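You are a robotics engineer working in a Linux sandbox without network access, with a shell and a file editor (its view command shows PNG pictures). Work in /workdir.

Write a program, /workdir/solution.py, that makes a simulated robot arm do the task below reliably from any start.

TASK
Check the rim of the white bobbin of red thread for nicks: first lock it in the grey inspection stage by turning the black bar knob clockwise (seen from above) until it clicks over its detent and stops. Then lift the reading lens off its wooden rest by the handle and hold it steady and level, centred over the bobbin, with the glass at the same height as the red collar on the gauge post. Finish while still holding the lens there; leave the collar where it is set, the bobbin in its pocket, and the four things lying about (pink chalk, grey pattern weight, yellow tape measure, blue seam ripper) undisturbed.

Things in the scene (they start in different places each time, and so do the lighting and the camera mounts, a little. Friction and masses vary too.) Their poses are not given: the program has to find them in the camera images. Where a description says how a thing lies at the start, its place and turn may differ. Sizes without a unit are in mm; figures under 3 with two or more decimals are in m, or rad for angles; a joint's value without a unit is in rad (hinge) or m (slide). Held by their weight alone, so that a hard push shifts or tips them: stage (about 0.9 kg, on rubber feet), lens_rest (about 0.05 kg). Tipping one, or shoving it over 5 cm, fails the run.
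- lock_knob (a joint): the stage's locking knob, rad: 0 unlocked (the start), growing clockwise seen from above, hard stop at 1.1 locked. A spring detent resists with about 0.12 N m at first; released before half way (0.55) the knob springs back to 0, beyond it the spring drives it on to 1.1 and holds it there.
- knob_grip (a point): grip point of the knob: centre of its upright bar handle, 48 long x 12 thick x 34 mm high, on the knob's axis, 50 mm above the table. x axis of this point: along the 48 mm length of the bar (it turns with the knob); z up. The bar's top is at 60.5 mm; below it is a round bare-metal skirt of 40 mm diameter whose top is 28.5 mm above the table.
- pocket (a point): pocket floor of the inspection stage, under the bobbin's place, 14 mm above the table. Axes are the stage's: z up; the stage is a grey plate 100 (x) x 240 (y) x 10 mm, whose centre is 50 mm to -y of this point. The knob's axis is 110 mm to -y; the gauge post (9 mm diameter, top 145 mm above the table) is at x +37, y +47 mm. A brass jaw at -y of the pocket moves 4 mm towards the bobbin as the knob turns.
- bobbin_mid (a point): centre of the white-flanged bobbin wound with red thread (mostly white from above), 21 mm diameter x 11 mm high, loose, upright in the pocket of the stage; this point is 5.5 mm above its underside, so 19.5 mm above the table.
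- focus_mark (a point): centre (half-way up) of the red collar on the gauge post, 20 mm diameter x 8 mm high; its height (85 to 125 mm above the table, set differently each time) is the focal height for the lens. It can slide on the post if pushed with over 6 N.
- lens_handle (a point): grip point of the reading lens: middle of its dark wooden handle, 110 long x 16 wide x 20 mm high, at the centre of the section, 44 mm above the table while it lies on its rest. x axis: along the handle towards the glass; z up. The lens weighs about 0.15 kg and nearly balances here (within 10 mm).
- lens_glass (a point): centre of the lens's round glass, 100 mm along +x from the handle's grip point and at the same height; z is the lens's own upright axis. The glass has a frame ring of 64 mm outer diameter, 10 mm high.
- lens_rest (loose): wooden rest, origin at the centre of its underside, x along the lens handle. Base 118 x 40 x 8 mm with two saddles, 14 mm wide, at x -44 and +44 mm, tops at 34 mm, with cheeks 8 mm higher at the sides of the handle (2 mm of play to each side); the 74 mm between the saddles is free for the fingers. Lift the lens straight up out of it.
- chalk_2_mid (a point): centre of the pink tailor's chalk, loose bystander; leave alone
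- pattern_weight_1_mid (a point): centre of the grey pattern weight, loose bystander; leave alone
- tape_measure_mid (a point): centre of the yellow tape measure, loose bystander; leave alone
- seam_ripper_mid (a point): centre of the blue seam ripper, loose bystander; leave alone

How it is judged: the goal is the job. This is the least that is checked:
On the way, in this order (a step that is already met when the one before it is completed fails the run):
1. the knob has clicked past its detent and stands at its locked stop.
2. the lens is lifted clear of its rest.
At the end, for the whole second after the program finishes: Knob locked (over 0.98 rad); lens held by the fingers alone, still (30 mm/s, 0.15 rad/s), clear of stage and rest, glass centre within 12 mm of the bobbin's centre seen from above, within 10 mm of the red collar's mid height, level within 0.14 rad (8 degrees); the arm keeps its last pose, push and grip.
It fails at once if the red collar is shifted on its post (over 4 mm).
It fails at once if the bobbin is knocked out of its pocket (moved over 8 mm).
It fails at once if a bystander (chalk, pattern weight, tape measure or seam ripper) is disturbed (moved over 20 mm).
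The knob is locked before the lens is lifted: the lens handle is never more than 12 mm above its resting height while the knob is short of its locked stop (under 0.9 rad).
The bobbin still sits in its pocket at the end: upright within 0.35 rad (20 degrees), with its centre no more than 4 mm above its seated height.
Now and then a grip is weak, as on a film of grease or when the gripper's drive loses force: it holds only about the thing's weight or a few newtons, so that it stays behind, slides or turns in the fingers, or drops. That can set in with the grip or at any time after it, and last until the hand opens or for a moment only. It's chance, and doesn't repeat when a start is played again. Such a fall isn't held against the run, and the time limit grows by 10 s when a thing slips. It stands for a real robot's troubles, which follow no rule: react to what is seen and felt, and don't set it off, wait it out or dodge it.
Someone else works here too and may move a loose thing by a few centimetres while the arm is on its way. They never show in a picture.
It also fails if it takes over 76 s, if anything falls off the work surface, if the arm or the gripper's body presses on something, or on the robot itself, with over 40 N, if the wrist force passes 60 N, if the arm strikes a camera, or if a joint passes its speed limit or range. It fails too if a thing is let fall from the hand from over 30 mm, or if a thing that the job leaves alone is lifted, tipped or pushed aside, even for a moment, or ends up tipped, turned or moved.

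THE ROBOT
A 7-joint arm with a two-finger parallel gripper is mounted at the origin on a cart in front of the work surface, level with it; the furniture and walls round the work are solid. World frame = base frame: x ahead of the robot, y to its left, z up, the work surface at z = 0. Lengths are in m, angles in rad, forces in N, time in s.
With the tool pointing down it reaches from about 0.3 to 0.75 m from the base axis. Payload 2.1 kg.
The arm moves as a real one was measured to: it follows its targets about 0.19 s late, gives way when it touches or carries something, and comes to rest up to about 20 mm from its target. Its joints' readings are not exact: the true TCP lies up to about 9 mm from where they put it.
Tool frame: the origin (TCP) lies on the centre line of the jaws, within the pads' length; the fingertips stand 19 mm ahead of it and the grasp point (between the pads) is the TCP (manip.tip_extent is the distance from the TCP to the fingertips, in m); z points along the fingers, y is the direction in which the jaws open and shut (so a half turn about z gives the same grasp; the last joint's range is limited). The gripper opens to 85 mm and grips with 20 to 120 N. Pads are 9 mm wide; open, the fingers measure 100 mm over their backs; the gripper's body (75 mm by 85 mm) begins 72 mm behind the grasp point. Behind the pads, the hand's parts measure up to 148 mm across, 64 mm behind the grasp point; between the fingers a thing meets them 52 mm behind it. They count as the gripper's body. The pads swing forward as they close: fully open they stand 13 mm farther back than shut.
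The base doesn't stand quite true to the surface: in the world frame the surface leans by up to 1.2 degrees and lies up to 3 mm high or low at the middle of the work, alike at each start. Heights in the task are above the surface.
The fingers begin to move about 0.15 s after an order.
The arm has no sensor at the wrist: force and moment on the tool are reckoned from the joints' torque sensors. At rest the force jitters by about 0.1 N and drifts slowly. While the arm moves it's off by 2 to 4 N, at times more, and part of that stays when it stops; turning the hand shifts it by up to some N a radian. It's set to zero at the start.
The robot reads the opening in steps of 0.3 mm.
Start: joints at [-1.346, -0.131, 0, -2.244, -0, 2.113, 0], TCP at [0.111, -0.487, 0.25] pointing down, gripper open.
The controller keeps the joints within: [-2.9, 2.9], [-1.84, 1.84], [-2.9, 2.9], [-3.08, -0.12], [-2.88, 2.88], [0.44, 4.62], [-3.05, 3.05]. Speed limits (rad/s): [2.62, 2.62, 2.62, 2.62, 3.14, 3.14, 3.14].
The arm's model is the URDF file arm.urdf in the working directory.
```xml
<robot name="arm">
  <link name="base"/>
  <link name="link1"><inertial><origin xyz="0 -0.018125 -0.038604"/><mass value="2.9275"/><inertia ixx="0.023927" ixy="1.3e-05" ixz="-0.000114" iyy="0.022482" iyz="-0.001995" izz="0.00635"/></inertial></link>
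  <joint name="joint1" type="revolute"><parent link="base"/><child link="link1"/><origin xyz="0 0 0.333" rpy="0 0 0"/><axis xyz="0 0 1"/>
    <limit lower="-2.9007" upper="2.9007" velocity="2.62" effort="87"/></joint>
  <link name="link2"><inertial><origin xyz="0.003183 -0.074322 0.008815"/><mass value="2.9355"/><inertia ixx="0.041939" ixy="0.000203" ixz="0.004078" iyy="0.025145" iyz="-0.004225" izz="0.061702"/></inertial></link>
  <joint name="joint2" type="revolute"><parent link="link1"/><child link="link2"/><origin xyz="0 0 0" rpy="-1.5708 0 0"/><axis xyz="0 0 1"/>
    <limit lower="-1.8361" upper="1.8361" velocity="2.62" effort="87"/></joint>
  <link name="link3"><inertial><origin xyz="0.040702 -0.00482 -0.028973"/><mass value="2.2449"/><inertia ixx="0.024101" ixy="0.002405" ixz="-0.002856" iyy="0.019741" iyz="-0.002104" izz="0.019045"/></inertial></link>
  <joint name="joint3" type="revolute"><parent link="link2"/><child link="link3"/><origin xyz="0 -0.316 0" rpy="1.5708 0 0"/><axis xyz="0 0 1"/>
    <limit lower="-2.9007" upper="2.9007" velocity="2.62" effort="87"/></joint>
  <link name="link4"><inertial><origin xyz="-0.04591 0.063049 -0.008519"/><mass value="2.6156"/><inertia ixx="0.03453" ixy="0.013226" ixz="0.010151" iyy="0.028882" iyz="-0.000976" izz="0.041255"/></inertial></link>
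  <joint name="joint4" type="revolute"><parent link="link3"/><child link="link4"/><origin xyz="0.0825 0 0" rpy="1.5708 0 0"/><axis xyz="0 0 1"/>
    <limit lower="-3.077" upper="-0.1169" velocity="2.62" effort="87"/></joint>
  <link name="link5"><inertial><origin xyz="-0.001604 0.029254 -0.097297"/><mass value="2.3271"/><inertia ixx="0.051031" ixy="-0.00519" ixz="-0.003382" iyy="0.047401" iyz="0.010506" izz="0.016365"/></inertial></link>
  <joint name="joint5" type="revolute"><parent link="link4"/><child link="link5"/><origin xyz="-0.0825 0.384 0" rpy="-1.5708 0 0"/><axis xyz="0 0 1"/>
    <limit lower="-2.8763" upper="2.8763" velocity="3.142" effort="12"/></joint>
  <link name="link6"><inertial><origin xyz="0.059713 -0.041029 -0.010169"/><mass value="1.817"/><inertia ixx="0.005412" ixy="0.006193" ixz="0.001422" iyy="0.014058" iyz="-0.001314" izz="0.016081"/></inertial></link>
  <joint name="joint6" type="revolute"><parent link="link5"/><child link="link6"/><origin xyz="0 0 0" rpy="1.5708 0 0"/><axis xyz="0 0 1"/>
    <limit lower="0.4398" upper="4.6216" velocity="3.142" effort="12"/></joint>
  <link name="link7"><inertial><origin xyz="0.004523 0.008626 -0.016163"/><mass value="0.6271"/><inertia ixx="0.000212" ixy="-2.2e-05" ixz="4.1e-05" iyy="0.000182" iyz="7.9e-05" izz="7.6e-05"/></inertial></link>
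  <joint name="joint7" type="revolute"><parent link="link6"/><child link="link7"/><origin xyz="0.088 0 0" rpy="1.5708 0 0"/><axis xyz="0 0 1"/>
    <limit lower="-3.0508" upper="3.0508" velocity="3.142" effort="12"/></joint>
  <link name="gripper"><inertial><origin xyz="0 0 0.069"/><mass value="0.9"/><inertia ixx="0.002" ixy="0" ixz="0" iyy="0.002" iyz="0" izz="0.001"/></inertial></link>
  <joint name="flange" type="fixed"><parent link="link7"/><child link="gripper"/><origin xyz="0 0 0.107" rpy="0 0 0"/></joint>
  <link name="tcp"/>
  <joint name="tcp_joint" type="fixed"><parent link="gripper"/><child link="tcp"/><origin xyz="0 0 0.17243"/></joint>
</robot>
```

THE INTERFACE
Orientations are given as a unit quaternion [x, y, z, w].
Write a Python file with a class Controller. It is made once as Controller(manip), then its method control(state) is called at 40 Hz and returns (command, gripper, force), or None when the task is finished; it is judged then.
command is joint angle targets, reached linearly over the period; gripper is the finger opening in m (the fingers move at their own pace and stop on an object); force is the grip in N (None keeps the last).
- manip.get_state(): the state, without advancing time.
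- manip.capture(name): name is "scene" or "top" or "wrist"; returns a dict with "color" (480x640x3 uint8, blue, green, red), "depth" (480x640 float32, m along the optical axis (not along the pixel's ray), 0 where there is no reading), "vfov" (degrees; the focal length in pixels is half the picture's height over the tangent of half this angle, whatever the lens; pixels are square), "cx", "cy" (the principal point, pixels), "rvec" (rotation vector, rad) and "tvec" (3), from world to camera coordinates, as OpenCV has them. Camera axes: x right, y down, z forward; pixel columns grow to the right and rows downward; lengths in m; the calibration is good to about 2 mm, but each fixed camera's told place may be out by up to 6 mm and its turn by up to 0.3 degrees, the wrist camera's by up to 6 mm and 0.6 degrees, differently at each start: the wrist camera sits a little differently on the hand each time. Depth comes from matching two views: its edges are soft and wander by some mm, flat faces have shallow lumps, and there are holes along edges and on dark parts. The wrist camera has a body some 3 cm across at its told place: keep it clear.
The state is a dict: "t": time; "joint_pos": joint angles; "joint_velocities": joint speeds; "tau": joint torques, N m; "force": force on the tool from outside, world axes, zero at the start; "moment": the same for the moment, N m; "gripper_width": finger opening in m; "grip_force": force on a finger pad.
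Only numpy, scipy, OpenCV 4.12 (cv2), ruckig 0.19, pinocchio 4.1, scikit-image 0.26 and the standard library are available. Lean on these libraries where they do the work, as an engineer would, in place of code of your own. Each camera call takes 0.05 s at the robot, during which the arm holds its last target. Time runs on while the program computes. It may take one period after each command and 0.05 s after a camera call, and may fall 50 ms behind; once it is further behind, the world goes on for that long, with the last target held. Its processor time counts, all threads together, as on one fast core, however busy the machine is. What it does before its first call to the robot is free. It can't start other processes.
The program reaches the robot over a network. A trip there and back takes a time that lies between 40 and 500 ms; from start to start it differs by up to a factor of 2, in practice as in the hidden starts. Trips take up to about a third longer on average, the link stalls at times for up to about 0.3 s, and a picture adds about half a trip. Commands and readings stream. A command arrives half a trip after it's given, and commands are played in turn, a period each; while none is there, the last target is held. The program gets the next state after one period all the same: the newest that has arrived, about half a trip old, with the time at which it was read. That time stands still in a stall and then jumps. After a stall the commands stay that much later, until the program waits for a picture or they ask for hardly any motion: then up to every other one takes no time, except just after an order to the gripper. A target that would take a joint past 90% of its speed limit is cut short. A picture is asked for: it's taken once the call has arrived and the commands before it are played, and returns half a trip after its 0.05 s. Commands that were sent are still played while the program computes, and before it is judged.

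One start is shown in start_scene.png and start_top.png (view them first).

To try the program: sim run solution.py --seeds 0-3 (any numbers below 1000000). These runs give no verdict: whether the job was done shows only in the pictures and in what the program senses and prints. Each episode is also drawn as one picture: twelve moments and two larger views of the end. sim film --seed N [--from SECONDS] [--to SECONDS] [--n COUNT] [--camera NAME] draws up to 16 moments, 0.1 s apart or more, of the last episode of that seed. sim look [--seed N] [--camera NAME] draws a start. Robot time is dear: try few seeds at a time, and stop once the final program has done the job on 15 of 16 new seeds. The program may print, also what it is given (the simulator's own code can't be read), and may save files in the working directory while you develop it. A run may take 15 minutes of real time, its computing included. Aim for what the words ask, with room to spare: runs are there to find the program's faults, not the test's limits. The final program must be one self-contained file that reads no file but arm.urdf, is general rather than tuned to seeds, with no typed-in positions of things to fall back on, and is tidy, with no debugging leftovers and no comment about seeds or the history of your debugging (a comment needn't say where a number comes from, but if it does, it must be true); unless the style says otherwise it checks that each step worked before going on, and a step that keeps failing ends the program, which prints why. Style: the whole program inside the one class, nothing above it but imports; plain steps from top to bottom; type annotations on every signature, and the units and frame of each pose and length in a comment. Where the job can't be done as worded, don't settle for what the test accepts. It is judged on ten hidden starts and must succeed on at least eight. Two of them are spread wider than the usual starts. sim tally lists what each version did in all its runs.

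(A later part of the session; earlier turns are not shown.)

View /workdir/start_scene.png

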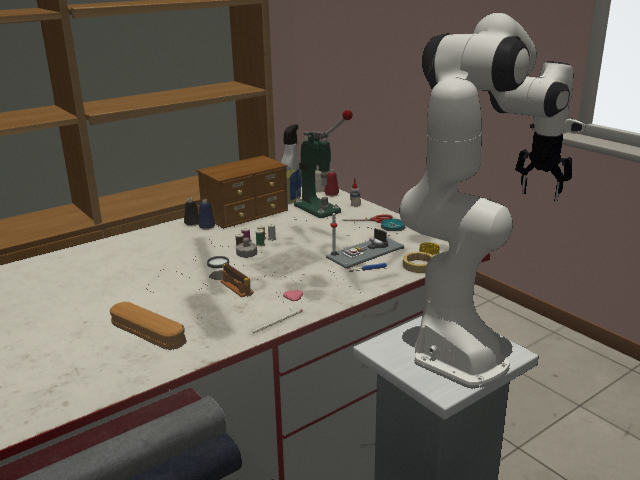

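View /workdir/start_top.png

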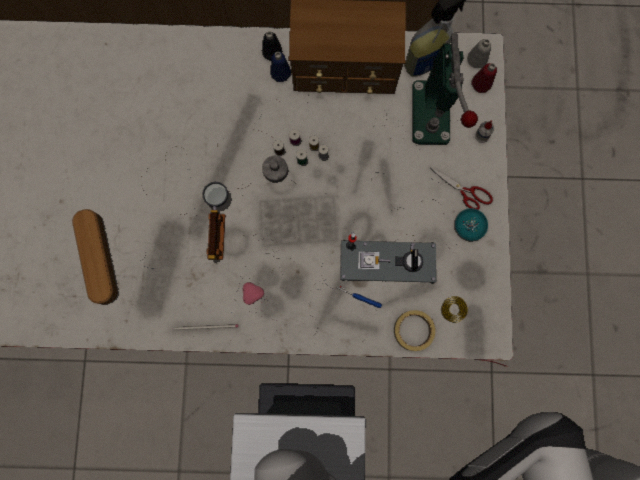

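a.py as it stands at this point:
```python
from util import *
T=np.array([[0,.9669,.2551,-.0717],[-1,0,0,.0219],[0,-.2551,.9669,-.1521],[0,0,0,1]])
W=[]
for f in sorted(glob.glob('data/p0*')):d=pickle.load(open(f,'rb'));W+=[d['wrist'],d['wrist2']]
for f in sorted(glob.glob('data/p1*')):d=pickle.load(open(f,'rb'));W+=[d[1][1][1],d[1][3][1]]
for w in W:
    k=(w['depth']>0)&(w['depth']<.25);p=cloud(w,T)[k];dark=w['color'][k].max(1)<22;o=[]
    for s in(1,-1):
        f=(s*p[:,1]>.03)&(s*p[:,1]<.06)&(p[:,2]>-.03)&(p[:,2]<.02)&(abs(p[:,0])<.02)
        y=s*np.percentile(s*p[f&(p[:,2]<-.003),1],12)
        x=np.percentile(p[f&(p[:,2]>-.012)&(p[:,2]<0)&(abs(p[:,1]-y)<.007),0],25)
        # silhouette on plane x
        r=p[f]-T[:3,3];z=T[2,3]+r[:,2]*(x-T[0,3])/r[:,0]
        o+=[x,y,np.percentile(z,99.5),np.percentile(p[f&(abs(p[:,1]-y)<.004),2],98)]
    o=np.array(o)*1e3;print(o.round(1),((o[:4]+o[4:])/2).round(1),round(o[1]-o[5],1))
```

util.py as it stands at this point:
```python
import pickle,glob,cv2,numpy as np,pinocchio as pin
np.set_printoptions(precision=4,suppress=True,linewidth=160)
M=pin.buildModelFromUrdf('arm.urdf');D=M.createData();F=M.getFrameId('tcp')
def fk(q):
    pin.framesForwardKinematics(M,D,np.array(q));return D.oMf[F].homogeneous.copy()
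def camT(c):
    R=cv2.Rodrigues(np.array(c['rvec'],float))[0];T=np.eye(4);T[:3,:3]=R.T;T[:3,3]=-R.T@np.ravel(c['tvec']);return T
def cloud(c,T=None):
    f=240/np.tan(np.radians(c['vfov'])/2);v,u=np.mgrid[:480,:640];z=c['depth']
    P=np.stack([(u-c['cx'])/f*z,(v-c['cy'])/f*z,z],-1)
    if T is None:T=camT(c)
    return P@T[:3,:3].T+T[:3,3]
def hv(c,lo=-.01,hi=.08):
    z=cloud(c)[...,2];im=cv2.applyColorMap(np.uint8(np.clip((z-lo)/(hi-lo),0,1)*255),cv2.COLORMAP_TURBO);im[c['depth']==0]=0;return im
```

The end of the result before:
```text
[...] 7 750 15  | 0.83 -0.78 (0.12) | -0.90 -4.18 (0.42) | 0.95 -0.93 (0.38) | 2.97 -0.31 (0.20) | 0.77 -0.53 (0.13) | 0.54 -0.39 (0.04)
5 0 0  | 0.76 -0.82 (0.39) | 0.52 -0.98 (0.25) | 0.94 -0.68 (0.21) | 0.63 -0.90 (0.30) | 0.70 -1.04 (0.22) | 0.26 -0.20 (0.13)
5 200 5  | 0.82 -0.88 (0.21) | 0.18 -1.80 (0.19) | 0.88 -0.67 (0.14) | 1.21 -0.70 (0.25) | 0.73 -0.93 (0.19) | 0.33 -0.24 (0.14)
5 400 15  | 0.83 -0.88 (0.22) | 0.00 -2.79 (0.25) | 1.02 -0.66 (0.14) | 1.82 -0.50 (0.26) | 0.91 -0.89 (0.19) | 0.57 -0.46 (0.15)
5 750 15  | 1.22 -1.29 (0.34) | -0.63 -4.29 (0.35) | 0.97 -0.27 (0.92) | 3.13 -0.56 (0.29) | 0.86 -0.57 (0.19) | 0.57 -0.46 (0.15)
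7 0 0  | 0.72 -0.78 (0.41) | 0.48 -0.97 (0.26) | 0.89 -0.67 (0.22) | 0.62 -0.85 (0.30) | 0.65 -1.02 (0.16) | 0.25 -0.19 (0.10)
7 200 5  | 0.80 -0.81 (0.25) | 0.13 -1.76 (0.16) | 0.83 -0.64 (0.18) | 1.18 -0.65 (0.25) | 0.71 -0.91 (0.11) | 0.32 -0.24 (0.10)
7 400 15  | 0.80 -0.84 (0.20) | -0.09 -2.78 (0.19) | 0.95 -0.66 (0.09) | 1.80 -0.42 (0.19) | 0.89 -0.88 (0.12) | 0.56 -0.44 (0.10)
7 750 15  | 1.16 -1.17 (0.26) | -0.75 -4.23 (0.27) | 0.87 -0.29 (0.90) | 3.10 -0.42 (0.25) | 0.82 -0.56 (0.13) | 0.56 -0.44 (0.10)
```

```bash
cd /workdir; cat > solution.py <<'E'
from collections.abc import Callable, Generator, Iterator, Sequence
from typing import Any, NamedTuple

import cv2
import numpy as np
import pinocchio as pin
import ruckig
from scipy.optimize import least_squares
from scipy.special import expit
from skimage.measure import LineModelND, ransac


class Controller:
    """Locks the bobbin in the stage, then holds the reading lens over it.

    Lengths are in m, angles in rad, forces in N and times in s. The frames, all with z up:
      world: the arm's base.
      table: the world, shifted and leant so that z = 0 is the work surface in one picture.
      hand:  at the TCP; x is the tool's x, y is across the jaws, the fingers point along -z.
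      stage: on the table under the pocket, with the stage's axes.
      knob:  on the table under the knob's axis, x along the bar.
      lens:  at the middle of the handle, x towards the glass.
    """

    class Failure(Exception):
        """A step did not work; the message says why."""

    class Face(NamedTuple):
        """A flat upper face, a rounded rectangle; m, in the frame of the thing it belongs to."""
        x: float
        y: float
        half_x: float
        half_y: float
        corner: float  # radius
        z: float
        slack: float = 0.004  # how far under z a reading still counts as on the face

    class View(NamedTuple):
        """One picture as a point cloud."""
        points: np.ndarray  # m, world
        colours: np.ndarray  # blue, green, red
        smooth: np.ndarray  # false where a point is smeared over a depth edge
        camera: pin.SE3  # m, world
        table: pin.SE3  # m, world

    PERIOD = 0.025  # s
    TRIES = 4

    # The things.
    PLATE = Face(0.0, -0.05, 0.05, 0.12, 0.003, 0.010)  # m, stage
    SKIRT = Face(0.0, -0.11, 0.02, 0.02, 0.02, 0.0285)  # m, stage
    BOBBIN = Face(0.0, 0.0, 0.0105, 0.0105, 0.0105, 0.025, 0.002)  # m, stage
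    POST = Face(0.037, 0.047, 0.01, 0.01, 0.01, 0.145)  # m, stage; as wide as its collar
    BAR = Face(0.0, 0.0, 0.024, 0.006, 0.002, 0.0605)  # m, knob
    HANDLE = Face(-0.0025, 0.0, 0.0605, 0.008, 0.002, 0.010)  # m, lens; with its brass caps
    GLASS = Face(0.1, 0.0, 0.032, 0.032, 0.032, 0.003)  # m, lens
    COLLAR_HALF_HEIGHT = 0.004  # m
    KNOB_STOP = 1.1  # rad, clockwise from the stage's x axis
    LENS_WEIGHT = 1.5  # N

    # The hand.
    OPEN, AJAR = 0.085, 0.042  # m between the pads
    PAD_HALF_WIDTH = 0.0045  # m, along the hand's x
    PAD_SWING = 0.013  # m that the fingertips draw back when fully open
    FIRM, GENTLE = 80.0, 20.0  # N of grip
    CLEAR_HEIGHT = 0.205  # m, world z of the TCP at which the fingers pass over the post
    CARRY_HEIGHT = 0.105  # m, stage z of the lens at which it and the fingers pass over the knob
    HOVER = 0.055  # m above a grip, for the close look

    # The arm is a spring to its targets, held back by friction (fitted to its logged motion).
    JOINT_STIFFNESS = np.diag([40.0, 30.0, 50.0, 25.0, 35.0, 25.0, 10.0])  # N m/rad
    FLANGE_STIFFNESS = np.diag([400.0] * 3 + [15.0] * 3)  # N/m and N m/rad, world axes
    FRICTION = np.array([0.70, 1.20, 0.72, 1.00, 0.70, 0.82, 0.45])  # N m
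    SAG = np.array([0.0, -1.48, 0.16, 0.70, 0.0, 0.0, 0.06])  # N m

    # The height map.
    MAP_CORNER = np.array([0.2, -0.64])  # m, table x and y
    MAP_SHAPE = (170, 320)  # cells along x and y
    CELL = 0.004  # m

    def __init__(self, manip: Any) -> None:
        cv2.setNumThreads(1)
        self.manip = manip
        self.model = pin.buildModelFromUrdf("arm.urdf")
        self.data = self.model.createData()
        self.flip = pin.SE3(np.diag([1.0, -1.0, -1.0]), np.zeros(3))  # the hand in the tool frame
        self.rng = np.random.default_rng(0)
        self.state = manip.get_state()

        self.joints = np.array(self.state["joint_pos"])  # rad, where the arm should be
        self.push = np.zeros(7)  # -1 to 1: the way in which each joint is helped over its friction
        self.breakaway = self.SAG + np.outer([-1, 1], self.FRICTION)  # N m, backwards and forwards
        self.opening, self.grip = self.OPEN, self.FIRM  # m, N
        self.camera_fix = pin.SE3.Identity()  # m, the true wrist camera in the told one's frame
        self.mount = pin.SE3.Identity()  # m, the true wrist camera in the hand frame

        self.overview: Controller.View | None = None
        self.stage = pin.SE3.Identity()  # m, world; as last seen
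        self.lens = pin.SE3.Identity()  # m, world; as last seen
        self.held: pin.SE3 | None = None  # m, the lens in the hand frame while it is gripped
        self.source = pin.SE3.Identity()  # m, world; where the lens lay when it was gripped
        self.focus = np.zeros(3)  # m, stage; where the glass belongs
        self.script = self._job()

    def control(self, state: dict[str, Any]) -> tuple[np.ndarray, float, float] | None:
        self.state = state
        try:
            next(self.script)
        except StopIteration:
            return None
        except self.Failure as failure:
            print(f"Stopped: {failure}")
            return None
        return self._command(), self.opening, self.grip

    # ---------------------------------------------------------------- the job

    def _job(self) -> Iterator[None]:
        yield from self._attempt("survey the table", self._survey)
        yield from self._attempt("lock the knob", self._lock_knob)
        yield from self._attempt("hold the lens over the bobbin", self._present_lens)
        print("Done: the knob is locked and the lens is held over the bobbin.")

    def _attempt(self, name: str, step: Callable[[], Iterator[None]]) -> Iterator[None]:
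        for tries_left in reversed(range(self.TRIES)):
            try:
                yield from step()
                return
            except self.Failure as failure:
                if not tries_left:
                    raise self.Failure(f"could not {name}: {failure}") from failure
                print(f"{self.state['t']:.1f} s: trying again to {name}: {failure}")

    def _survey(self) -> Iterator[None]:
        yield
        self._calibrate_wrist_camera()
        self.overview = self._look("top")
        self.stage = self._find_stage(self.overview)
        self.lens = self._find_lens(self.overview)

    def _lock_knob(self) -> Iterator[None]:
        # Measure the stage and its collar from above.
        yield from self._rise()
        self.opening = self.OPEN
        yield from self._move(self._overhead(self.stage * self._pose(0.04, -0.02)), 0.45)
        view = yield from self._look_when_still()
        self.stage = self._fit(view, self._find_stage(view), [self.PLATE], "stage")
        self.focus[2] = self._collar_height(view)
        knob, angle = self._find_knob(view)  # m, world; rad

        # Grip the bar, turn it almost to the stop, and let its spring seat it.
        grip = self._pose(z=0.055)  # m, the hand in the knob frame; fingertips above the skirt
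        if angle < self.KNOB_STOP - 0.08:
            knob = yield from self._reach(knob, grip, [self.BAR], "knob")
            yield from self._close(2 * self.BAR.half_y, "knob")
            turn = self._pose(yaw=angle - (self.KNOB_STOP - 0.04))  # rad, knob
            yield from self._move(knob * turn * grip, 0.2, force_limit=25.0)
            yield from self._pause()
            yield from self._release()
            yield from self._move(self._pose(z=self.HOVER) * self._aim(), 0.2)
            view = yield from self._look_when_still()
            self.stage = self._fit(view, self._on_table(view, self.stage), [self.PLATE], "stage")
            _, angle = self._find_knob(view)

        # Check the knob and note where the bobbin has come to sit.
        if angle < self.KNOB_STOP - 0.08:
            raise self.Failure(f"the knob stands at {angle:.2f} rad, short of its stop")
        bobbin = self._fit(view, self.stage, [self.BOBBIN], "bobbin", (0.0015, 0.001))  # m, world
        self.focus[:2] = self.stage.actInv(bobbin).translation[:2]

    def _present_lens(self) -> Iterator[None]:
        if self.held is not None:
            yield from self._set_lens_down()
        yield from self._pick_lens_up()
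        yield from self._carry_lens()
        yield from self._centre_lens()

    def _pick_lens_up(self) -> Iterator[None]:
        # Look from above; if the lens is not in full view there, look for it from the top camera.
        yield from self._rise()
        try:
            view = yield from self._look_at_lens()
        except self.Failure:
            yield from self._stand_aside()
            self.lens = self._find_lens(self._look("top"))
            view = yield from self._look_at_lens()

        grip = self._choose_grip(view)  # m, the hand in the lens frame
        self.source = yield from self._reach(self.lens, grip, [self.HANDLE], "lens handle")
        yield from self._close(2 * self.HANDLE.half_y, "lens handle")
        self.held = grip.inverse()

        # Lift straight up, and check that the lens came along.
        height = self.stage.actInv(self.source).translation[2]  # m, stage
        yield from self._move(self._pose(z=self.CARRY_HEIGHT - height) * self._aim(), 0.1)
        yield from self._check_hold()

    def _carry_lens(self) -> Iterator[None]:
        for lens in self._plan_carry():  # m, world
            yield from self._move(lens * self.held.inverse(), 0.25)
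            view = yield from self._check_hold()
        self._track_stage(view)

    def _centre_lens(self) -> Iterator[None]:
        glass = np.array([self.GLASS.x, 0.0, 0.0])  # m, lens
        for _ in range(self.TRIES):
            before = self.held.act(glass)  # m, hand
            yield from self._move(self._lens_goal() * self.held.inverse(), 0.08)
            yield from self._settle(0.0025)
            view = yield from self._check_hold()
            self._track_stage(view)
            lens = self.stage.actInv(self.lens)  # m, stage
            miss = np.linalg.norm(lens.act(glass) - self.focus)  # m
            creep = np.linalg.norm(self.held.act(glass) - before)  # m
            if miss < 0.004 and creep < 0.003 and lens.rotation[2, 2] > np.cos(0.05):
                return
        raise self.Failure(f"the glass does not come to rest in place ({miss * 1000:.0f} mm off)")

    def _set_lens_down(self) -> Iterator[None]:
        """After a slip, lay down the lens if it is still held, so that it can be gripped afresh."""
        try:
            self._feel_lens()
            place = self._choose_place()  # m, world
            hand = place * self._pose(*-self.held.translation)  # m, world
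            rim = self.held.act(np.array([self.GLASS.x + self.GLASS.half_x, 0.0, 0.0]))  # m, hand
            above = hand.copy()  # m, world
            above.translation[2] = self._aim().translation[2]
            if place is not self.source:
                lift = self._pose(z=max(0.0, 0.075 - self._aim().act(rim)[2]))  # m, world
                above = lift * above
                yield from self._move(lift * self._aim(), 0.15)
            yield from self._move(above, 0.2)
            self.grip = self.GENTLE
            yield from self._move(hand, 0.08)
            yield from self._pause()
        except self.Failure as failure:
            print(f"{self.state['t']:.1f} s: while laying the lens down: {failure}")
            if self.held is not None and self._hand().translation[2] > 0.06:  # m, world
                raise
        self.lens = self._hand()
        self.held = None
        yield from self._release()

    # ---------------------------------------------------------------- parts of steps

    def _rise(self) -> Iterator[None]:
        """Let go, and go straight up to the height from which everything can be passed over."""
        if self.opening < self.AJAR:
            yield from self._release()
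        if self._aim().translation[2] < self.CLEAR_HEIGHT - 0.005:
            yield from self._move(self._overhead(self._aim()), 0.3)

    def _stand_aside(self) -> Iterator[None]:
        """Swing the arm out of the top camera's view of the place where the lens was last seen."""
        x, y, _ = self.lens.translation  # m, world
        swing = self._pose(yaw=np.arctan2(y, x) - np.copysign(0.8, y))  # rad, about the base
        yield from self._move(self._overhead(swing * self._pose(x=0.42)), 0.45)
        yield from self._pause()

    def _look_at_lens(self) -> Generator[None, None, View]:
        self.opening = self.OPEN
        yield from self._move(self._overhead(self.lens * self._pose(x=0.06)), 0.45)
        view = yield from self._look_when_still()
        lens = self._find_lens(view)  # m, world
        for _ in range(2):
            lens = self._fit(view, self._lean(view, lens), [self.HANDLE, self.GLASS], "lens")
        self.lens = lens
        return view

    def _reach(self, thing: pin.SE3, grip: pin.SE3, faces: Sequence[Face],
               name: str) -> Generator[None, None, pin.SE3]:
        """Bring the open fingers round a thing, looking again on the way.

        thing and the result, its pose as last seen: m, world. grip: m, the hand in its frame.
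        """
        self.opening = self.AJAR
        hover = self._pose(z=self.HOVER)  # m, world
        yield from self._move(hover * thing * grip, 0.25)
        view = yield from self._look_when_still()
        thing = self._fit(view, thing, faces, name)
        yield from self._move(hover * thing * grip, 0.1)
        for _ in range(self.TRIES):
            yield from self._move(thing * grip, 0.08, force_limit=8.0)
            yield from self._settle(0.0015)
            thing = self._fit(self._look("wrist"), thing, faces, name)
            miss = (thing * grip).actInv(self._hand()).translation  # m, hand
            if np.all(np.abs(miss) < [0.003, 0.0015, 0.003]):
                return thing
            if np.linalg.norm(miss) > 0.01:
                break
        raise self.Failure(f"the fingers are {np.linalg.norm(miss) * 1000:.0f} mm off the {name}")

    def _close(self, width: float, name: str) -> Iterator[None]:
        """Grip a thing that is width (m) thick."""
        self.opening, self.grip = 0.0, self.FIRM
        yield from self._wait_for_fingers()
        found = self.state["gripper_width"]  # m
        if abs(found - width) > 0.005:
            raise self.Failure(f"the fingers closed to {found * 1000:.0f} mm, not on the {name}")

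    def _release(self) -> Iterator[None]:
        self.opening = self.AJAR
        yield from self._wait_for_fingers()

    def _feel_lens(self) -> None:
        if self.held is not None and self.state["gripper_width"] < self.HANDLE.half_y:
            self.lens, self.held = self._hand(), None
            raise self.Failure("the lens has slipped out of the fingers")

    def _check_hold(self) -> Generator[None, None, View]:
        """Measure how the lens lies in the fingers; fail if it has slipped too far to go on."""
        view = yield from self._look_when_still()
        self._feel_lens()
        hand = view.camera * self.mount.inverse()  # m, world
        self.held = hand.actInv(self._lean(view, hand * self.held))
        self.lens = self._fit(view, hand * self.held, [self.HANDLE], "handle in the fingers")
        self.held = hand.actInv(self.lens)
        turn = np.linalg.norm(pin.log3(self.held.rotation))  # rad
        if turn > 0.15 or self.held.translation[2] < -self.manip.tip_extent:
            raise self.Failure(f"the lens has slipped in the fingers (turned {turn:.2f} rad)")
        return view

    def _track_stage(self, view: View) -> None:
        """Follow the stage by the part of its plate that shows beside the hand."""
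        self.stage = self._fit(view, self._on_table(view, self.stage), [self.PLATE], "stage",
                               (0.015, 0.005, 0.0015))

    # ---------------------------------------------------------------- planning

    def _lens_goal(self) -> pin.SE3:
        """The lens at the end (m, world), turned so that the wrist camera sees the plate's end."""
        return self.stage * self._pose(*self.focus, yaw=0.3) * self._pose(x=-self.GLASS.x)

    def _plan_carry(self) -> list[pin.SE3]:
        """Stops for the lens (m, world) that lead round the post to just short of the goal."""
        to_glass = self._pose(x=self.GLASS.x)  # m, lens
        start = self.stage.actInv(self.lens * to_glass)  # m, stage; so are all the glass's poses
        gate = self.stage.actInv(self._lens_goal() * to_glass)
        gate = self._pose(-0.025, -0.015, max(0.0, self.CARRY_HEIGHT - self.focus[2])) * gate
        beside = self._pose(-0.035, self.POST.y + 0.05, self.CARRY_HEIGHT)
        routes = [[start, gate], [start, beside, gate],
                  [start, self._overhead(start), self._overhead(gate), gate]]
        route = next((route for route in routes if self._clears_post(route)), routes[-1])
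        stops = []
        for a, b in zip(route, route[1:]):
            legs = int(np.linalg.norm(b.translation - a.translation) / 0.18) + 1
            stops += [self._between(a, b, (leg + 1) / legs) for leg in range(legs)]
        return [self.stage * stop * to_glass.inverse() for stop in stops]

    def _clears_post(self, route: Sequence[pin.SE3]) -> bool:
        """Whether lens and hand keep off the post along a route of the glass (m, stage)."""
        post = np.array([self.POST.x, self.POST.y, self.CARRY_HEIGHT])  # m, stage
        track = np.array([self._between(a, b, share).actInv(post) + [self.GLASS.x, 0.0, 0.0]
                          for a, b in zip(route, route[1:])
                          for share in np.linspace(0, 1, 40)])  # m, lens
        body = self.Face(0.0, 0.0, 0.04, 0.065, 0.02, 0.0)  # m, lens; the outline of the hand
        gap = min(self._distance(face, track).min() for face in (self.GLASS, self.HANDLE, body))
        return gap > self.POST.half_x + 0.025

    def _choose_grip(self, view: View) -> pin.SE3:
        """The hand in the lens frame (m): as near the handle's middle as there is room for."""
        points = self._into(self.lens, view.points[view.smooth])  # m, lens
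        points = points[(np.abs(points[:, :2]).max(axis=1) < 0.13) & (np.abs(points[:, 1]) > 0.012)]
        post = self.lens.actInv(self.stage.act(np.array([self.POST.x, self.POST.y, self.POST.z])))
        points = points[points[:, 2] < 0.06]
        for x in (0.004, -0.006, 0.014, -0.016, 0.024, -0.026, -0.036):  # m, lens
            under = points[(np.abs(points[:, 0] - x) < 0.012) & (np.abs(points[:, 1]) < 0.033), 2]
            floor = np.percentile(under, 97) if len(under) else -self.HANDLE.z  # m, lens
            z = max(0.0, floor + 0.003 + self.manip.tip_extent)  # m, lens
            if z < 0.016 and (abs(post[0] - x) > 0.055 or abs(post[1]) > 0.085):
                return self._pose(x=x, z=z)
        raise self.Failure("there is no room for the fingers at the lens handle")

    def _choose_place(self) -> pin.SE3:
        """Where to lay the lens (m, world): back where it lay if still over it, else free table."""
        hand = self._on_table(self.overview, self._hand())  # m, world
        if np.linalg.norm((hand.translation - self.source.translation)[:2]) < 0.04:
            return self.source
        heights = self._height_map(self.overview, unseen=1.0)
        taken = cv2.medianBlur(np.abs(heights), 3) > 0.005
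        room = cv2.distanceTransform(np.uint8(~taken), cv2.DIST_L2, 3) * self.CELL  # m
        cells = np.argwhere(room > 0.045)
        spots = self.MAP_CORNER + (cells + 0.5) * self.CELL  # m, table
        reach = np.linalg.norm(spots, axis=1)  # m from the base
        good = (reach > 0.36) & (reach < 0.66)
        for x in (-0.05, 0.04, 0.08, 0.115):  # m, lens
            shifted = cells + np.round(x * hand.rotation[:2, 0] / self.CELL).astype(int)
            good &= room[tuple(np.clip(shifted, 0, np.subtract(self.MAP_SHAPE, 1)).T)] > 0.045
        post = self.stage.act(np.array([self.POST.x, self.POST.y, 0.0]))  # m, world
        good &= np.linalg.norm(spots - post[:2], axis=1) > 0.11
        to_glass = self._pose(x=self.GLASS.x)  # m, lens
        spots = spots[good][::3]
        for spot in spots[np.argsort(np.linalg.norm(spots - hand.translation[:2], axis=1))]:
            place = self.stage.actInv(self._pose(*spot, yaw=self._yaw(hand)))  # m, stage
            place = self._pose(*place.translation[:2], self.HANDLE.z, self._yaw(place))
            if self._clears_post([self.stage.actInv(hand) * to_glass, place * to_glass]):
                return self.stage * self._pose(z=0.012) * place
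        raise self.Failure("there is no free place to lay the lens")

    # ---------------------------------------------------------------- seeing

    def _capture(self, name: str) -> tuple[np.ndarray, np.ndarray, np.ndarray, pin.SE3]:
        """Points (m, camera frame), their colours and smoothness, the told camera (m, world)."""
        picture = self.manip.capture(name)
        depth = picture["depth"]
        seen = depth > 0
        rows, columns = np.nonzero(seen)
        focal = depth.shape[0] / 2 / np.tan(np.radians(picture["vfov"]) / 2)  # pixels
        z = depth[seen]
        points = np.column_stack([(columns - picture["cx"]) * z / focal,
                                  (rows - picture["cy"]) * z / focal, z])
        step = cv2.dilate(depth, None) - cv2.erode(np.where(seen, depth, np.inf), None)  # m
        to_camera = pin.SE3(pin.exp3(np.ravel(picture["rvec"]).astype(float)),
                            np.ravel(picture["tvec"]).astype(float))
        return points, picture["color"][seen], step[seen] < 0.025 * z, to_camera.inverse()

    def _calibrate_wrist_camera(self) -> None:
        """Find how the camera sits on the hand from where it sees the open fingers."""
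        points, _, _, camera = self._capture("wrist")
        told = self._hand().actInv(camera)  # m, hand
        points = self._into(told.inverse(), points[points[:, 2] < 0.25])  # m, hand
        eye = told.translation  # m, hand
        corners = []  # m, hand; each pad's inner corner at the tip, on the camera's side
        for side in (1, -1):
            box = np.abs(points - [0.0, side * 0.045, 0.005]) < [0.02, 0.015, 0.025]
            finger = points[box.all(axis=1)]
            if len(finger) < 200:
                raise self.Failure("the wrist camera does not see the fingers")
            y = side * np.percentile(side * finger[finger[:, 2] > 0.003, 1], 12)
            tip = (np.abs(finger[:, 2] - 0.006) < 0.006) & (np.abs(finger[:, 1] - y) < 0.007)
            x = np.percentile(finger[tip, 0], 25)
            rays = finger - eye
            corners.append([x, y, np.percentile(eye[2] + rays[:, 2] * (x - eye[0]) / rays[:, 0], 0.5)])
        true = [-self.PAD_HALF_WIDTH, 0.0, self.PAD_SWING - self.manip.tip_extent]  # m, hand
        true[2] += 0.003  # depth pictures round off the fingertips by about this much
        self.mount = self._pose(*np.clip(true - np.mean(corners, axis=0), -0.008, 0.008)) * told
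        self.camera_fix = told.actInv(self.mount)

    def _look(self, name: str) -> View:
        points, colours, smooth, camera = self._capture(name)
        if name == "wrist":
            camera = camera * self.camera_fix
        points = self._into(camera.inverse(), points)  # m, world
        table = self._find_table(points, 0.002 if name == "wrist" else 0.005)
        return self.View(points, colours, smooth, camera, table)

    def _look_when_still(self) -> Generator[None, None, View]:
        yield from self._pause()
        return self._look("wrist")

    def _find_table(self, points: np.ndarray, noise: float) -> pin.SE3:
        """The table frame (m, world): the plane near z = 0 with most points within noise (m)."""
        points = points[::23]
        points = points[(np.abs(points - [0.55, 0.0, 0.0]) < [0.3, 0.6, 0.03]).all(axis=1)]
        if len(points) < 200:
            raise self.Failure("the table is not in the picture")
        basis, z = np.column_stack([points[:, :2], np.ones(len(points))]), points[:, 2]
        triples = self.rng.integers(len(points), size=(80, 3))
        planes = (np.linalg.pinv(basis[triples]) @ z[triples, None])[..., 0]
        plane = planes[(np.abs(planes @ basis.T - z) < noise).sum(axis=1).argmax()]
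        for _ in range(3):
            near = np.abs(basis @ plane - z) < noise
            plane = np.linalg.lstsq(basis[near], z[near])[0]
        return pin.SE3(pin.exp3(np.array([plane[1], -plane[0], 0.0])), np.array([0, 0, plane[2]]))

    def _height_map(self, view: View, unseen: float = 0.0) -> np.ndarray:
        """Mean height (m, table) in each cell, leaving out whatever is taller than the post."""
        points = self._into(view.table, view.points[view.smooth])  # m, table
        cells = np.floor((points[:, :2] - self.MAP_CORNER) / self.CELL).astype(int)
        keep = ((cells >= 0) & (cells < self.MAP_SHAPE)).all(axis=1)
        keep &= np.abs(points[:, 2]) < self.POST.z + 0.01
        index = np.ravel_multi_index(cells[keep].T, self.MAP_SHAPE)
        count = np.bincount(index, minlength=np.prod(self.MAP_SHAPE))
        total = np.bincount(index, points[keep, 2], minlength=len(count))
        heights = np.where(count > 0, total / np.maximum(count, 1), unseen)
        return heights.reshape(self.MAP_SHAPE).astype(np.float32)

    def _search(self, view: View, faces: Sequence[Face], floors: Sequence[float], cap: float,
                name: str) -> pin.SE3:
        """Rough pose (m, world, on the table) of a thing, anywhere and turned any way.

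        Its faces are matched to slices of the height map, cap (m) thick, above each floor (m).
        """
        half = 45  # cells from the template's middle to its edge
        heights = np.pad(self._height_map(view), half)
        slices = [np.clip(heights - floor, 0, cap) / cap for floor in floors]
        grid = np.mgrid[-half:half + 1, -half:half + 1].transpose(1, 2, 0) * self.CELL  # m, table
        best, found = 0.0, view.table
        for yaw in np.radians(np.arange(-180, 180, 6)):
            local = grid @ self._pose(yaw=yaw).rotation[:2, :2]  # m, the thing's frame
            distances = np.array([self._distance(face, local) for face in faces])  # m
            shape = np.float32(np.max([(distance < 0) * min(face.z / cap, 1.0)
                                       for face, distance in zip(faces, distances)], axis=0))
            mask = np.float32(distances.min(axis=0) < 0.014)
            for layer in slices:
                misfit = cv2.matchTemplate(layer, shape, cv2.TM_SQDIFF, mask=mask)
                least, _, (column, row), _ = cv2.minMaxLoc(misfit)
                score = 1 - least / np.sum(shape ** 2)
                if score > best:
                    spot = self.MAP_CORNER + (np.array([row, column]) + 0.5) * self.CELL  # m, table
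                    best, found = score, view.table * self._pose(*spot, yaw=yaw)
        self.score = best
        if best < 0.4:
            raise self.Failure(f"the {name} is not to be seen")
        return found

    def _find_stage(self, view: View) -> pin.SE3:
        """Rough pose of the stage (m, world)."""
        faces = [self.PLATE, self.SKIRT, self.BOBBIN, self.POST]
        return self._search(view, faces, [0.0], 0.03, "stage")

    def _find_lens(self, view: View) -> pin.SE3:
        """Rough pose of the lens (m, world), whether it lies on the table, the stage or its rest."""
        foot = self._search(view, [self.HANDLE, self.GLASS], [0.005, 0.015, 0.028], 0.003, "lens")
        return foot * self._pose(z=0.03)

    def _find_knob(self, view: View) -> tuple[pin.SE3, float]:
        """The knob's pose (m, world) and how far it is turned clockwise (rad)."""
        axis = self.stage * self._pose(y=self.SKIRT.y)  # m, world
        points = self._into(axis, view.points)  # m, the unturned knob's frame
        top = points[(np.abs(points - [0, 0, self.BAR.z]) < [0.03, 0.03, 0.005]).all(axis=1), :2]
        if len(top) < 60:
            raise self.Failure("the knob's bar is not to be seen")
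        dx, dy = cv2.fitLine(np.float32(top), cv2.DIST_L2, 0, 1e-4, 1e-3).ravel()[:2]
        angle = (1.0 - float(np.arctan2(dy, dx))) % np.pi - 1.0  # rad; the bar's ends look alike
        knob = self._fit(view, axis * self._pose(yaw=-angle), [self.BAR], "knob")
        return knob, -self._yaw(axis.actInv(knob))

    def _collar_height(self, view: View) -> float:
        """The red collar's mid height (m, stage), from its upper face."""
        points = self._into(self.stage, view.points)  # m, stage
        near = (np.abs(points - [self.POST.x, self.POST.y, 0.105]) < [0.016, 0.016, 0.04]).all(axis=1)
        blue, green, red = view.colours[near].astype(float).T
        heights = points[near, 2][red > 1.8 * np.maximum(blue, green) + 5]
        if len(heights) < 60:
            raise self.Failure("the red collar is not to be seen")
        commonest = heights[(np.abs(heights[:, None] - heights) < 0.0015).sum(axis=1).argmax()]
        return float(commonest) - self.COLLAR_HALF_HEIGHT

    def _lean(self, view: View, lens: pin.SE3) -> pin.SE3:
        """A pose of the lens (m, world), raised and pitched onto the top of its brown handle."""
        points = self._into(lens, view.points)  # m, lens
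        near = (np.abs(points) < [0.058, 0.005, 0.05]).all(axis=1) & view.smooth
        blue, _, red = view.colours[near].astype(float).T
        profile = points[near][red > 1.4 * blue + 3][:, [0, 2]]  # m, lens x and z
        if len(profile) < 80:
            raise self.Failure("the lens handle is not where it should be")
        line, _ = ransac(profile, LineModelND, 2, 0.0012, max_trials=40, rng=self.rng)
        slope = line.direction[1] / line.direction[0]
        top = line.origin[1] - slope * line.origin[0]  # m, lens z at x = 0
        return lens * self._pose(z=top, pitch=-np.arctan(slope)) * self._pose(z=-self.HANDLE.z)

    def _fit(self, view: View, pose: pin.SE3, faces: Sequence[Face], name: str,
             blurs: Sequence[float] = (0.005, 0.0025, 0.001)) -> pin.SE3:
        """Slide and turn a pose (m, world) in its own plane until the faces' outlines match.

        The outlines are softened by each of blurs (m) in turn, coarse to fine.
        """
        extent = max(np.hypot(abs(f.x) + f.half_x, abs(f.y) + f.half_y) for f in faces)  # m
        eye = pose.actInv(view.camera.translation)  # m, the thing's frame, as are all below
        points = self._into(pose, view.points)
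        samples = []
        for face in faces:
            # A reading is on the face, or its ray passed beside it; higher ones only hide it.
            low = points[points[:, 2] < face.z + 0.004]
            on = low[:, 2] > face.z - face.slack
            scale = np.where(on, 1.0, (face.z - eye[2]) / (low[:, 2] - eye[2]))
            spots = eye[:2] + (low[:, :2] - eye[:2]) * scale[:, None]
            near = np.hypot(*spots.T) < extent + 6 * blurs[0]
            samples.append((face, spots[near], on[near]))

        def distance(shift: np.ndarray, face: Controller.Face, spots: np.ndarray) -> np.ndarray:
            return self._distance(face, (spots - shift[:2]) @ self._pose(yaw=shift[2]).rotation[:2, :2])

        def misfit(shift: np.ndarray, edges: list[tuple], blur: float) -> np.ndarray:
            return np.concatenate([expit(-2 * distance(shift, face, spots) / blur) - on
                                   for face, spots, on in edges])

        shift = np.zeros(3)  # m, m, rad
        for blur in blurs:
            edges = []
            for face, spots, on in samples:
                near = np.flatnonzero(np.abs(distance(shift, face, spots)) < 3 * blur + 0.001)
                near = self.rng.permutation(near)[:2500]
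                edges.append((face, spots[near], on[near]))
            on = np.concatenate([edge[2] for edge in edges])
            if min(on.sum(), (~on).sum()) < 40:
                raise self.Failure(f"the {name} is not where it was")
            result = least_squares(misfit, shift, x_scale=[0.01, 0.01, 0.01 / extent], method="lm",
                                   ftol=1e-4, args=(edges, blur))
            shift = result.x
        wrong = np.abs(result.fun) > 0.5
        self.q = (wrong[on].mean(), wrong[~on].mean())
        if max(wrong[on].mean(), wrong[~on].mean()) > 0.35:
            raise self.Failure(f"the outline of the {name} does not match")
        return pose * self._pose(*shift[:2], yaw=shift[2])

    # ---------------------------------------------------------------- moving

    def _command(self) -> np.ndarray:
        """Joint targets (rad), set off from the wanted angles to overcome friction and load."""
        jacobian = self._jacobian(self.joints, "gripper")
        backwards, forwards = self.breakaway
        torque = (forwards + backwards) / 2 + self.push * (forwards - backwards) / 2  # N m
        if self.held is not None:
            torque += jacobian[2] * self.LENS_WEIGHT
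        return self.joints + np.linalg.solve(self._stiffness(), torque)

    def _move(self, goal: pin.SE3, speed: float, force_limit: float = 15.0) -> Iterator[None]:
        """Move the hand straight to goal (m, world) at up to speed (m/s); stop on contact."""
        start = self._aim()  # m, world
        length = max(np.linalg.norm(goal.translation - start.translation), 1e-4,
                     0.25 * np.linalg.norm(pin.log3(start.rotation.T @ goal.rotation)))  # m
        request, profile = ruckig.InputParameter(1), ruckig.Trajectory(1)
        request.target_position = [length]
        request.max_velocity, request.max_acceleration = [speed], [0.15 + 1.8 * speed]
        request.max_jerk = [4.0]
        ruckig.Ruckig(1).calculate(request, profile)
        path = [self.joints]  # rad
        for t in np.arange(self.PERIOD, profile.duration + self.PERIOD, self.PERIOD):
            share = profile.at_time(min(t, profile.duration))[0][0] / length
            path.append(self._solve(self._between(start, goal, share), path[-1]))

        force = np.array(self.state["force"])  # N, world
        for joints in path[1:]:
            self.push = np.clip(self.push + (joints - self.joints) / 0.001, -1, 1)
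            self.joints = joints
            yield
            self._feel_lens()
            felt = self.state["force"]  # N, world
            if min(np.linalg.norm(felt - force), np.linalg.norm(felt)) > force_limit:
                self.joints, self.push = np.array(self.state["joint_pos"]), np.zeros(7)
                raise self.Failure("the hand met something on its way")

    def _pause(self) -> Iterator[None]:
        """Wait until the commands have been played and the arm is still."""
        began = self.state["t"]
        for tick in range(60):
            yield
            still = np.abs(self.state["joint_velocities"]).max() < 0.012
            if still and tick >= 14 and self.state["t"] > began + 0.35:
                return

    def _settle(self, tolerance: float) -> Iterator[None]:
        """Nudge the joints until the hand is within tolerance (m) of its aim, learning friction."""
        yield from self._pause()
        for _ in range(self.TRIES):
            miss = self._aim().actInv(self._hand())  # m, hand
            if max(np.linalg.norm(miss.translation),
                   self.GLASS.x * np.linalg.norm(pin.log3(miss.rotation))) < tolerance:
                break
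            error = self.joints - self.state["joint_pos"]  # rad
            lacking = np.clip(0.6 * self._stiffness() @ error, -0.4 * self.FRICTION, 0.4 * self.FRICTION)
            self.breakaway += lacking * [self.push < -0.9, self.push > 0.9]
            self.push = np.clip(error / 0.001, -1, 1)
            yield from self._pause()
        self.push = np.zeros(7)

    def _wait_for_fingers(self) -> Iterator[None]:
        began = changed = self.state["t"]  # s
        start = width = self.state["gripper_width"]  # m
        while self.state["t"] < began + 2.0:
            yield
            if abs(self.state["gripper_width"] - width) > 0.0005:
                width, changed = self.state["gripper_width"], self.state["t"]
            if abs(width - start) > 0.002 and self.state["t"] > changed + 0.25:
                return

    # ---------------------------------------------------------------- kinematics and geometry

    def _forward(self, joints: np.ndarray) -> pin.SE3:
        """The hand (m, world) at the given joint angles (rad)."""
        pin.framesForwardKinematics(self.model, self.data, np.asarray(joints))
        return self.data.oMf[self.model.getFrameId("tcp")] * self.flip

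    def _hand(self) -> pin.SE3:
        """Where the hand is (m, world)."""
        return self._forward(self.state["joint_pos"])

    def _aim(self) -> pin.SE3:
        """Where the hand should be (m, world)."""
        return self._forward(self.joints)

    def _jacobian(self, joints: np.ndarray, frame: str) -> np.ndarray:
        return pin.computeFrameJacobian(self.model, self.data, joints,
                                        self.model.getFrameId(frame), pin.LOCAL_WORLD_ALIGNED)

    def _stiffness(self) -> np.ndarray:
        """Joint torques per offset of the targets (N m/rad)."""
        jacobian = self._jacobian(self.joints, "gripper")
        return self.JOINT_STIFFNESS + jacobian.T @ self.FLANGE_STIFFNESS @ jacobian

    def _solve(self, goal: pin.SE3, near: np.ndarray) -> np.ndarray:
        """Joint angles (rad) close to near that put the hand at goal (m, world); joint 3 stays."""
        joints, free = near.copy(), [0, 1, 3, 4, 5, 6]
        for _ in range(3):
            hand = self._forward(joints)
            error = np.concatenate([goal.translation - hand.translation,
                                    pin.log3(goal.rotation @ hand.rotation.T)])  # m and rad, world
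            joints[free] += np.linalg.solve(self._jacobian(joints, "tcp")[:, free], error)
        room = np.minimum(joints - self.model.lowerPositionLimit, self.model.upperPositionLimit - joints)
        too_fast = np.abs(joints - near) > 0.85 * self.model.velocityLimit * self.PERIOD
        if room.min() < 0.06 or too_fast.any():
            raise self.Failure("the way leads out of the arm's reach")
        return joints

    def _overhead(self, pose: pin.SE3) -> pin.SE3:
        """The level pose at the clear height above a pose (m, both in world or both in stage)."""
        return self._pose(*pose.translation[:2], self.CLEAR_HEIGHT, self._yaw(pose))

    def _on_table(self, view: View, pose: pin.SE3) -> pin.SE3:
        """A pose (m, world) laid flat on the table as this picture shows it."""
        local = view.table.actInv(pose)  # m, table
        return view.table * self._pose(*local.translation[:2], yaw=self._yaw(local))

    @staticmethod
    def _pose(x: float = 0.0, y: float = 0.0, z: float = 0.0, yaw: float = 0.0,
              pitch: float = 0.0) -> pin.SE3:
        return pin.SE3(pin.rpy.rpyToMatrix(0.0, float(pitch), float(yaw)), np.array([x, y, z], float))

    @staticmethod
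    def _yaw(pose: pin.SE3) -> float:
        return float(np.arctan2(pose.rotation[1, 0], pose.rotation[0, 0]))

    @staticmethod
    def _between(a: pin.SE3, b: pin.SE3, share: float) -> pin.SE3:
        """The pose a share of the straight way from a to b (m, all in one frame)."""
        return pin.SE3(a.rotation @ pin.exp3(share * pin.log3(a.rotation.T @ b.rotation)),
                       a.translation + share * (b.translation - a.translation))

    @staticmethod
    def _into(frame: pin.SE3, points: np.ndarray) -> np.ndarray:
        """Points (m) taken from the frame's parent into the frame."""
        return (points - frame.translation) @ frame.rotation

    @staticmethod
    def _distance(face: Face, spots: np.ndarray) -> np.ndarray:
        """How far spots (m, in the face's frame) lie outside its outline; negative inside."""
        x = np.abs(spots[..., 0] - face.x) - face.half_x + face.corner
        y = np.abs(spots[..., 1] - face.y) - face.half_y + face.corner
        return (np.hypot(np.maximum(x, 0), np.maximum(y, 0))
                + np.minimum(np.maximum(x, y), 0) - face.corner)
E
cat > harness.txt <<'E'

import pickle, time
np.set_printoptions(precision=1,suppress=True,linewidth=170)
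Base=Controller
class Spy:
    def __init__(s,m): s.m=m; s.tip_extent=m.tip_extent; s.pics=[]
    def get_state(s): return s.m.get_state()
    def capture(s,n):
        c=s.m.capture(n); s.pics.append((n,c,s.m.get_state())); return c
def P(T): return '%s %s'%(T.translation*1e3,np.degrees(pin.rpy.matrixToRpy(T.rotation)))
class Controller(Base):
    def __init__(s,m):
        s.log=[]; s.txt=[]; super().__init__(Spy(m))
    def say(s,*a): s.txt.append('%.2f '%s.state['t']+' '.join(map(str,a)))
    def inject(s,r): return r
    def control(s,st):
        r=super().control(st)
        if r is None:
            l=s.stage.actInv(s.lens); tag=str(time.time_ns())[4:14]
            print('END t=%.1f'%st['t'],tag,'focus',s.focus*1e3,'miss',(l.act(np.array([.1,0,0]))-s.focus)*1e3,'held',s.held is not None and P(s.held),'knob %.3f'%getattr(s,'ang',-9),'grip %.0f'%st['grip_force'])
            for n in('scene','top','scene','wrist'): s.manip.capture(n)
            pickle.dump((s.log,s.manip.pics,dict(stage=s.stage.homogeneous,focus=s.focus,mount=s.mount.homogeneous,lens=s.lens.homogeneous)),open(f'data/r_{tag}.pkl','wb')); open(f'data/r_{tag}.txt','w').write('\n'.join(s.txt)+'\n')
            return None
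        r=s.inject(r)
        s.log.append((st,s.joints.copy(),r[0]-s.joints,r[1])); return r
    def _fit(s,v,p,f,n,*a):
        try: r=super()._fit(v,p,f,n,*a)
        except s.Failure as e: s.say('fit FAIL',n,e,getattr(s,'q','')); raise
        s.say('fit',n,P(r),'d',P(p.actInv(r)),'q',np.array(getattr(s,'q',0))*100); return r
    def _search(s,*a):
        t=time.process_time(); r=super()._search(*a); s.say('search',a[-1],P(r),'%.2f cpu %.2f'%(getattr(s,'score',0),time.process_time()-t)); return r
    def _pause(s):
        yield from super()._pause(); s.say('  pause',P(s._aim().actInv(s._hand())),(s.joints-s.state['joint_pos'])*1e3,s.push,'F',s.state['force'])
    def _wait_for_fingers(s):
        yield from super()._wait_for_fingers(); s.say('fingers',s.state['gripper_width'],s.state['grip_force'],s.state['force'])
    def _find_knob(s,v):
        r=super()._find_knob(v); s.ang=r[1]; s.say('knob %.3f'%r[1]); return r
    def _calibrate_wrist_camera(s):
        super()._calibrate_wrist_camera(); s.say('mount',s.mount.rotation@s.camera_fix.translation*1e3)
    def _check_hold(s):
        try: v=yield from super()._check_hold()
        finally: s.say('held',s.held is not None and P(s.held),s.state['gripper_width'],s.state['grip_force'])
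        return v
E
cat > off.py <<'E'
from util import *
import time
exec(open('solution.py').read()+open('harness.txt').read())
class Fake:
    tip_extent=.019
    def get_state(s):return s.st
    def capture(s,n):return s.c
E
cat > a.py <<'E'
from off import *
for f in sorted(glob.glob('data/p1*')):
    log,pics=pickle.load(open(f,'rb'));m=Fake();m.st=pics[1][2];C=Controller(m)
    m.c=pics[1][1];C._calibrate_wrist_camera()
    def V(i):m.c=pics[i][1];return C._look(pics[i][0])
    v=V(0);C.stage=C._find_stage(v);C._find_lens(v)
    v=V(3);C.stage=C._fit(v,C._find_stage(v),[C.PLATE],'stage');C.say(C._collar_height(v));C._find_knob(v)
    for i in(3,4,5):
        t=time.process_time();v=V(i);t1=time.process_time();C._track_stage(v);C.say(t1-t,time.process_time()-t1);C._find_knob(v);C._fit(v,C.stage,[C.BOBBIN],'bobbin',(.0015,.001))
    v=V(6);l=C._find_lens(v)
    for _ in range(2):l=C._fit(v,C._lean(v,l),[C.HANDLE,C.GLASS],'lens')
    C._fit(v,l,[C.HANDLE],'h');C._fit(v,l,[C.GLASS],'g');C._fit(V(7),l,[C.HANDLE],'h')
    C._track_stage(V(8));C._track_stage(V(9))
    print('\n'.join(C.txt))
E
OMP_NUM_THREADS=1 python a.py
```

```text
0.47 mount [-0.5  2.7 -0.9]
0.47 search stage [542.  50.   8.] [  0.3  -0.6 -12. ] 0.81 cpu 0.47
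0.47 search lens [494.  354.    8.3] [-0.1 -0.7 18. ] 0.72 cpu 1.09
0.47 search stage [553.7  46.1   4.1] [ -0.1  -2.  -12. ] 0.81 cpu 0.45
0.47 fit stage [552.   44.6   4.1] [ -0.1  -2.  -11.2] d [-1.4 -1.8  0. ] [-0.  -0.   0.8] q [ 2.6 18.1]
0.47 0.08470409631100609
0.47 fit knob [530.4 -62.5   4.2] [ -0.1  -2.  -11.2] d [-0.4  0.7 -0. ] [ 0.  0. -0.] q [ 0.7 13.4]
0.47 knob -0.001
0.47 fit stage [551.9  44.8   4.1] [ -0.1  -2.  -11.2] d [-0.1  0.1  0. ] [0. 0. 0.] q [ 2.2 16.1]
0.47 0.02043550999999999 0.051527619999999885
0.47 fit knob [530.4 -62.5   4.2] [ -0.1  -2.  -11.2] d [-0.3  0.6  0. ] [ 0.  0. -0.] q [ 0.7 13.6]
0.47 knob -0.000
0.47 fit bobbin [552.3  44.9   4.1] [ -1.6   1.1 110.1] d [ 0.3  0.2 -0. ] [ -0.   -0.  121.4] q [ 0.  13.1]
0.47 fit stage [548.8  45.2   4.3] [ -0.1  -1.9 -11. ] d [-3.2 -0.2  0. ] [0.  0.  0.2] q [ 2.6 14.3]
0.47 0.019275799999999954 0.04803247000000033
0.47 fit knob [527.4 -62.6   4.5] [ -0.1  -1.9 -10.8] d [-0.3  0.1  0. ] [0.  0.  1.4] q [ 0.  12.6]
0.47 knob -0.003
0.47 fit bobbin [549.1  45.4   4.3] [   1.8    0.5 -120.2] d [ 0.3  0.3 -0. ] [   0.     0.  -109.1] q [3.1 6.7]
0.47 fit stage [548.5  45.1   3.4] [ -0.6  -1.7 -11. ] d [-0.3 -0.1 -0. ] [0. 0. 0.] q [ 1.7 15.7]
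0.47 0.021495400000000053 0.05343670999999972
0.47 fit knob [527.9 -62.2   4.5] [ -0.6  -1.7 -10.7] d [0.3 0.7 0. ] [ 0.  -0.   1.1] q [ 3.4 10.6]
0.47 knob -0.005
0.47 fit bobbin [548.8  44.7   3.5] [  1.3  -1.3 -73.7] d [ 0.4 -0.3  0. ] [  0.    0.  -62.7] q [1.4 8.3]
0.47 search lens [497.6 349.9   3.7] [-0.3 -2.1 18. ] 0.68 cpu 1.07
0.47 fit lens [499.  350.5  46.9] [-0.2 -2.  14.2] d [ 3.1 -0.2  0. ] [ 0.   0.  -3.8] q [ 4.6 11.3]
0.47 fit lens [498.9 350.5  47. ] [-0.2 -2.  14.2] d [-0.1  0.  -0. ] [ 0.  0. -0.] q [ 4.7 11.6]
0.47 fit h [498.8 350.5  47. ] [-0.2 -2.  14.3] d [-0.1  0.1  0. ] [ 0.  -0.   0.1] q [ 0.9 11.8]
0.47 fit g [499.6 348.4  47. ] [-0.2 -2.  15.4] d [ 0.1 -2.2 -0. ] [ 0.  -0.   1.2] q [8.6 8.9]
0.47 fit h [495.6 351.1  46.9] [-0.2 -2.  14.6] d [-3.1  1.4  0. ] [ 0.  -0.   0.4] q [2.5 6.4]
0.47 fit stage [549.2  50.4   7.7] [  0.3  -1.9 -11. ] d [-0.1  5.3  0. ] [ 0. -0.  0.] q [5.  1.8]
0.47 fit stage [548.7  49.8   7. ] [  0.3  -1.9 -11. ] d [-0.4 -0.7  0. ] [ 0.  0. -0.] q [4.6 1.7]
0.57 mount [-1.7  3.2 -0.8]
0.57 search stage [526.  314.    4.9] [ 0.1 -0.4 12. ] 0.79 cpu 0.40
0.57 search lens [ 530.  -162.     3.7] [ 0.2 -0.3 -6. ] 0.75 cpu 1.12
0.57 search stage [537.7 314.    5.5] [-0.1 -1.8 12. ] 0.82 cpu 0.40
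0.57 fit stage [537.7 314.9   5.5] [-0.  -1.8 10.7] d [0.2 0.9 0. ] [ 0.   0.  -1.3] q [ 2.7 19.3]
0.57 0.08952313159266348
0.57 fit knob [555.7 207.9   5.5] [ 0.  -1.8  9. ] d [-2.1  1.6  0. ] [ 0.   0.  -2.6] q [ 0.6 12. ]
0.57 knob 0.029
0.57 fit stage [537.8 315.2   5.5] [-0.  -1.8 10.5] d [0.1 0.2 0. ] [ 0.   0.  -0.2] q [ 2.1 13.9]
0.57 0.019467820000000025 0.039642530000000065
0.57 fit knob [555.7 207.9   5.5] [ 0.  -1.8  9. ] d [-2.   1.3  0. ] [ 0.   0.  -2.6] q [ 0.6 12.1]
0.57 knob 0.026
0.57 fit bobbin [537.4 315.1   5.5] [   1.1    1.4 -133.8] d [-0.4 -0.  -0. ] [   0.     0.  -144.3] q [ 0.4 15.3]
0.57 fit stage [535.6 314.5   5.8] [-0.1 -1.7 10.9] d [-2.3 -0.3 -0. ] [-0.  -0.   0.3] q [ 2. 14.]
0.57 0.01995199999999997 0.040294880000000255
0.57 fit knob [555.5 206.3   5.9] [-0.1 -1.7 11. ] d [-0.8 -0.   0. ] [ 0.   0.  -0.3] q [ 0.5 13. ]
0.57 knob -0.002
0.57 fit bobbin [536.  314.4   5.8] [   1.     1.4 -133.6] d [ 0.4 -0.1  0. ] [   0.     0.  -144.5] q [5. 8.]
0.57 fit stage [536.  314.3   5.2] [-0.4 -1.9 10.9] d [ 0.4 -0.3  0. ] [ 0. -0.  0.] q [ 2.7 16.9]
0.57 0.01780968999999999 0.0403753
0.57 fit knob [556.3 207.2   5.9] [-0.4 -1.9 11. ] d [-0.3  1.   0. ] [ 0.   0.  -1.9] q [ 2.3 12.6]
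0.57 knob -0.002
0.57 fit bobbin [536.5 314.2   5.2] [   0.1    1.9 -177.5] d [ 0.4 -0.2 -0. ] [  0.   -0.  171.6] q [2.6 7.1]
0.57 search lens [ 537.8 -165.9    3.9] [-0.5 -1.5 -6. ] 0.82 cpu 1.07
0.57 fit lens [ 535.8 -165.4   46.7] [-0.4 -1.5 -6.6] d [-1. -0. -0.] [ 0.   0.  -0.6] q [ 4.  12.4]
0.57 fit lens [ 535.6 -165.3   46.8] [-0.4 -1.8 -6.7] d [-0.2  0.1 -0. ] [ 0.   0.  -0.1] q [ 3.9 13.7]
0.57 fit h [ 535.8 -165.4   46.8] [-0.4 -1.8 -6.7] d [ 0.2 -0.1  0. ] [ 0.  0. -0.] q [ 1.2 13.5]
0.57 fit g [ 536.6 -158.5   46.8] [ -0.3  -1.8 -10.6] d [ 0.2  6.8 -0. ] [ 0.   0.  -3.9] q [ 6.9 13.4]
0.57 fit h [ 533.7 -164.1   46.7] [-0.4 -1.8 -6.6] d [-2.1  1.   0. ] [-0.  -0.   0.1] q [2.6 9.1]
0.57 fit stage [532.5 317.7   8.3] [ 0.3 -1.7 11.1] d [-2.6  4.  -0. ] [-0.  -0.   0.2] q [5.2 2.1]
0.57 fit stage [532.7 317.2   7.8] [ 0.3 -1.7 11. ] d [ 0.  -0.5  0. ] [ 0.   0.  -0.1] q [5.6 3.3]
```

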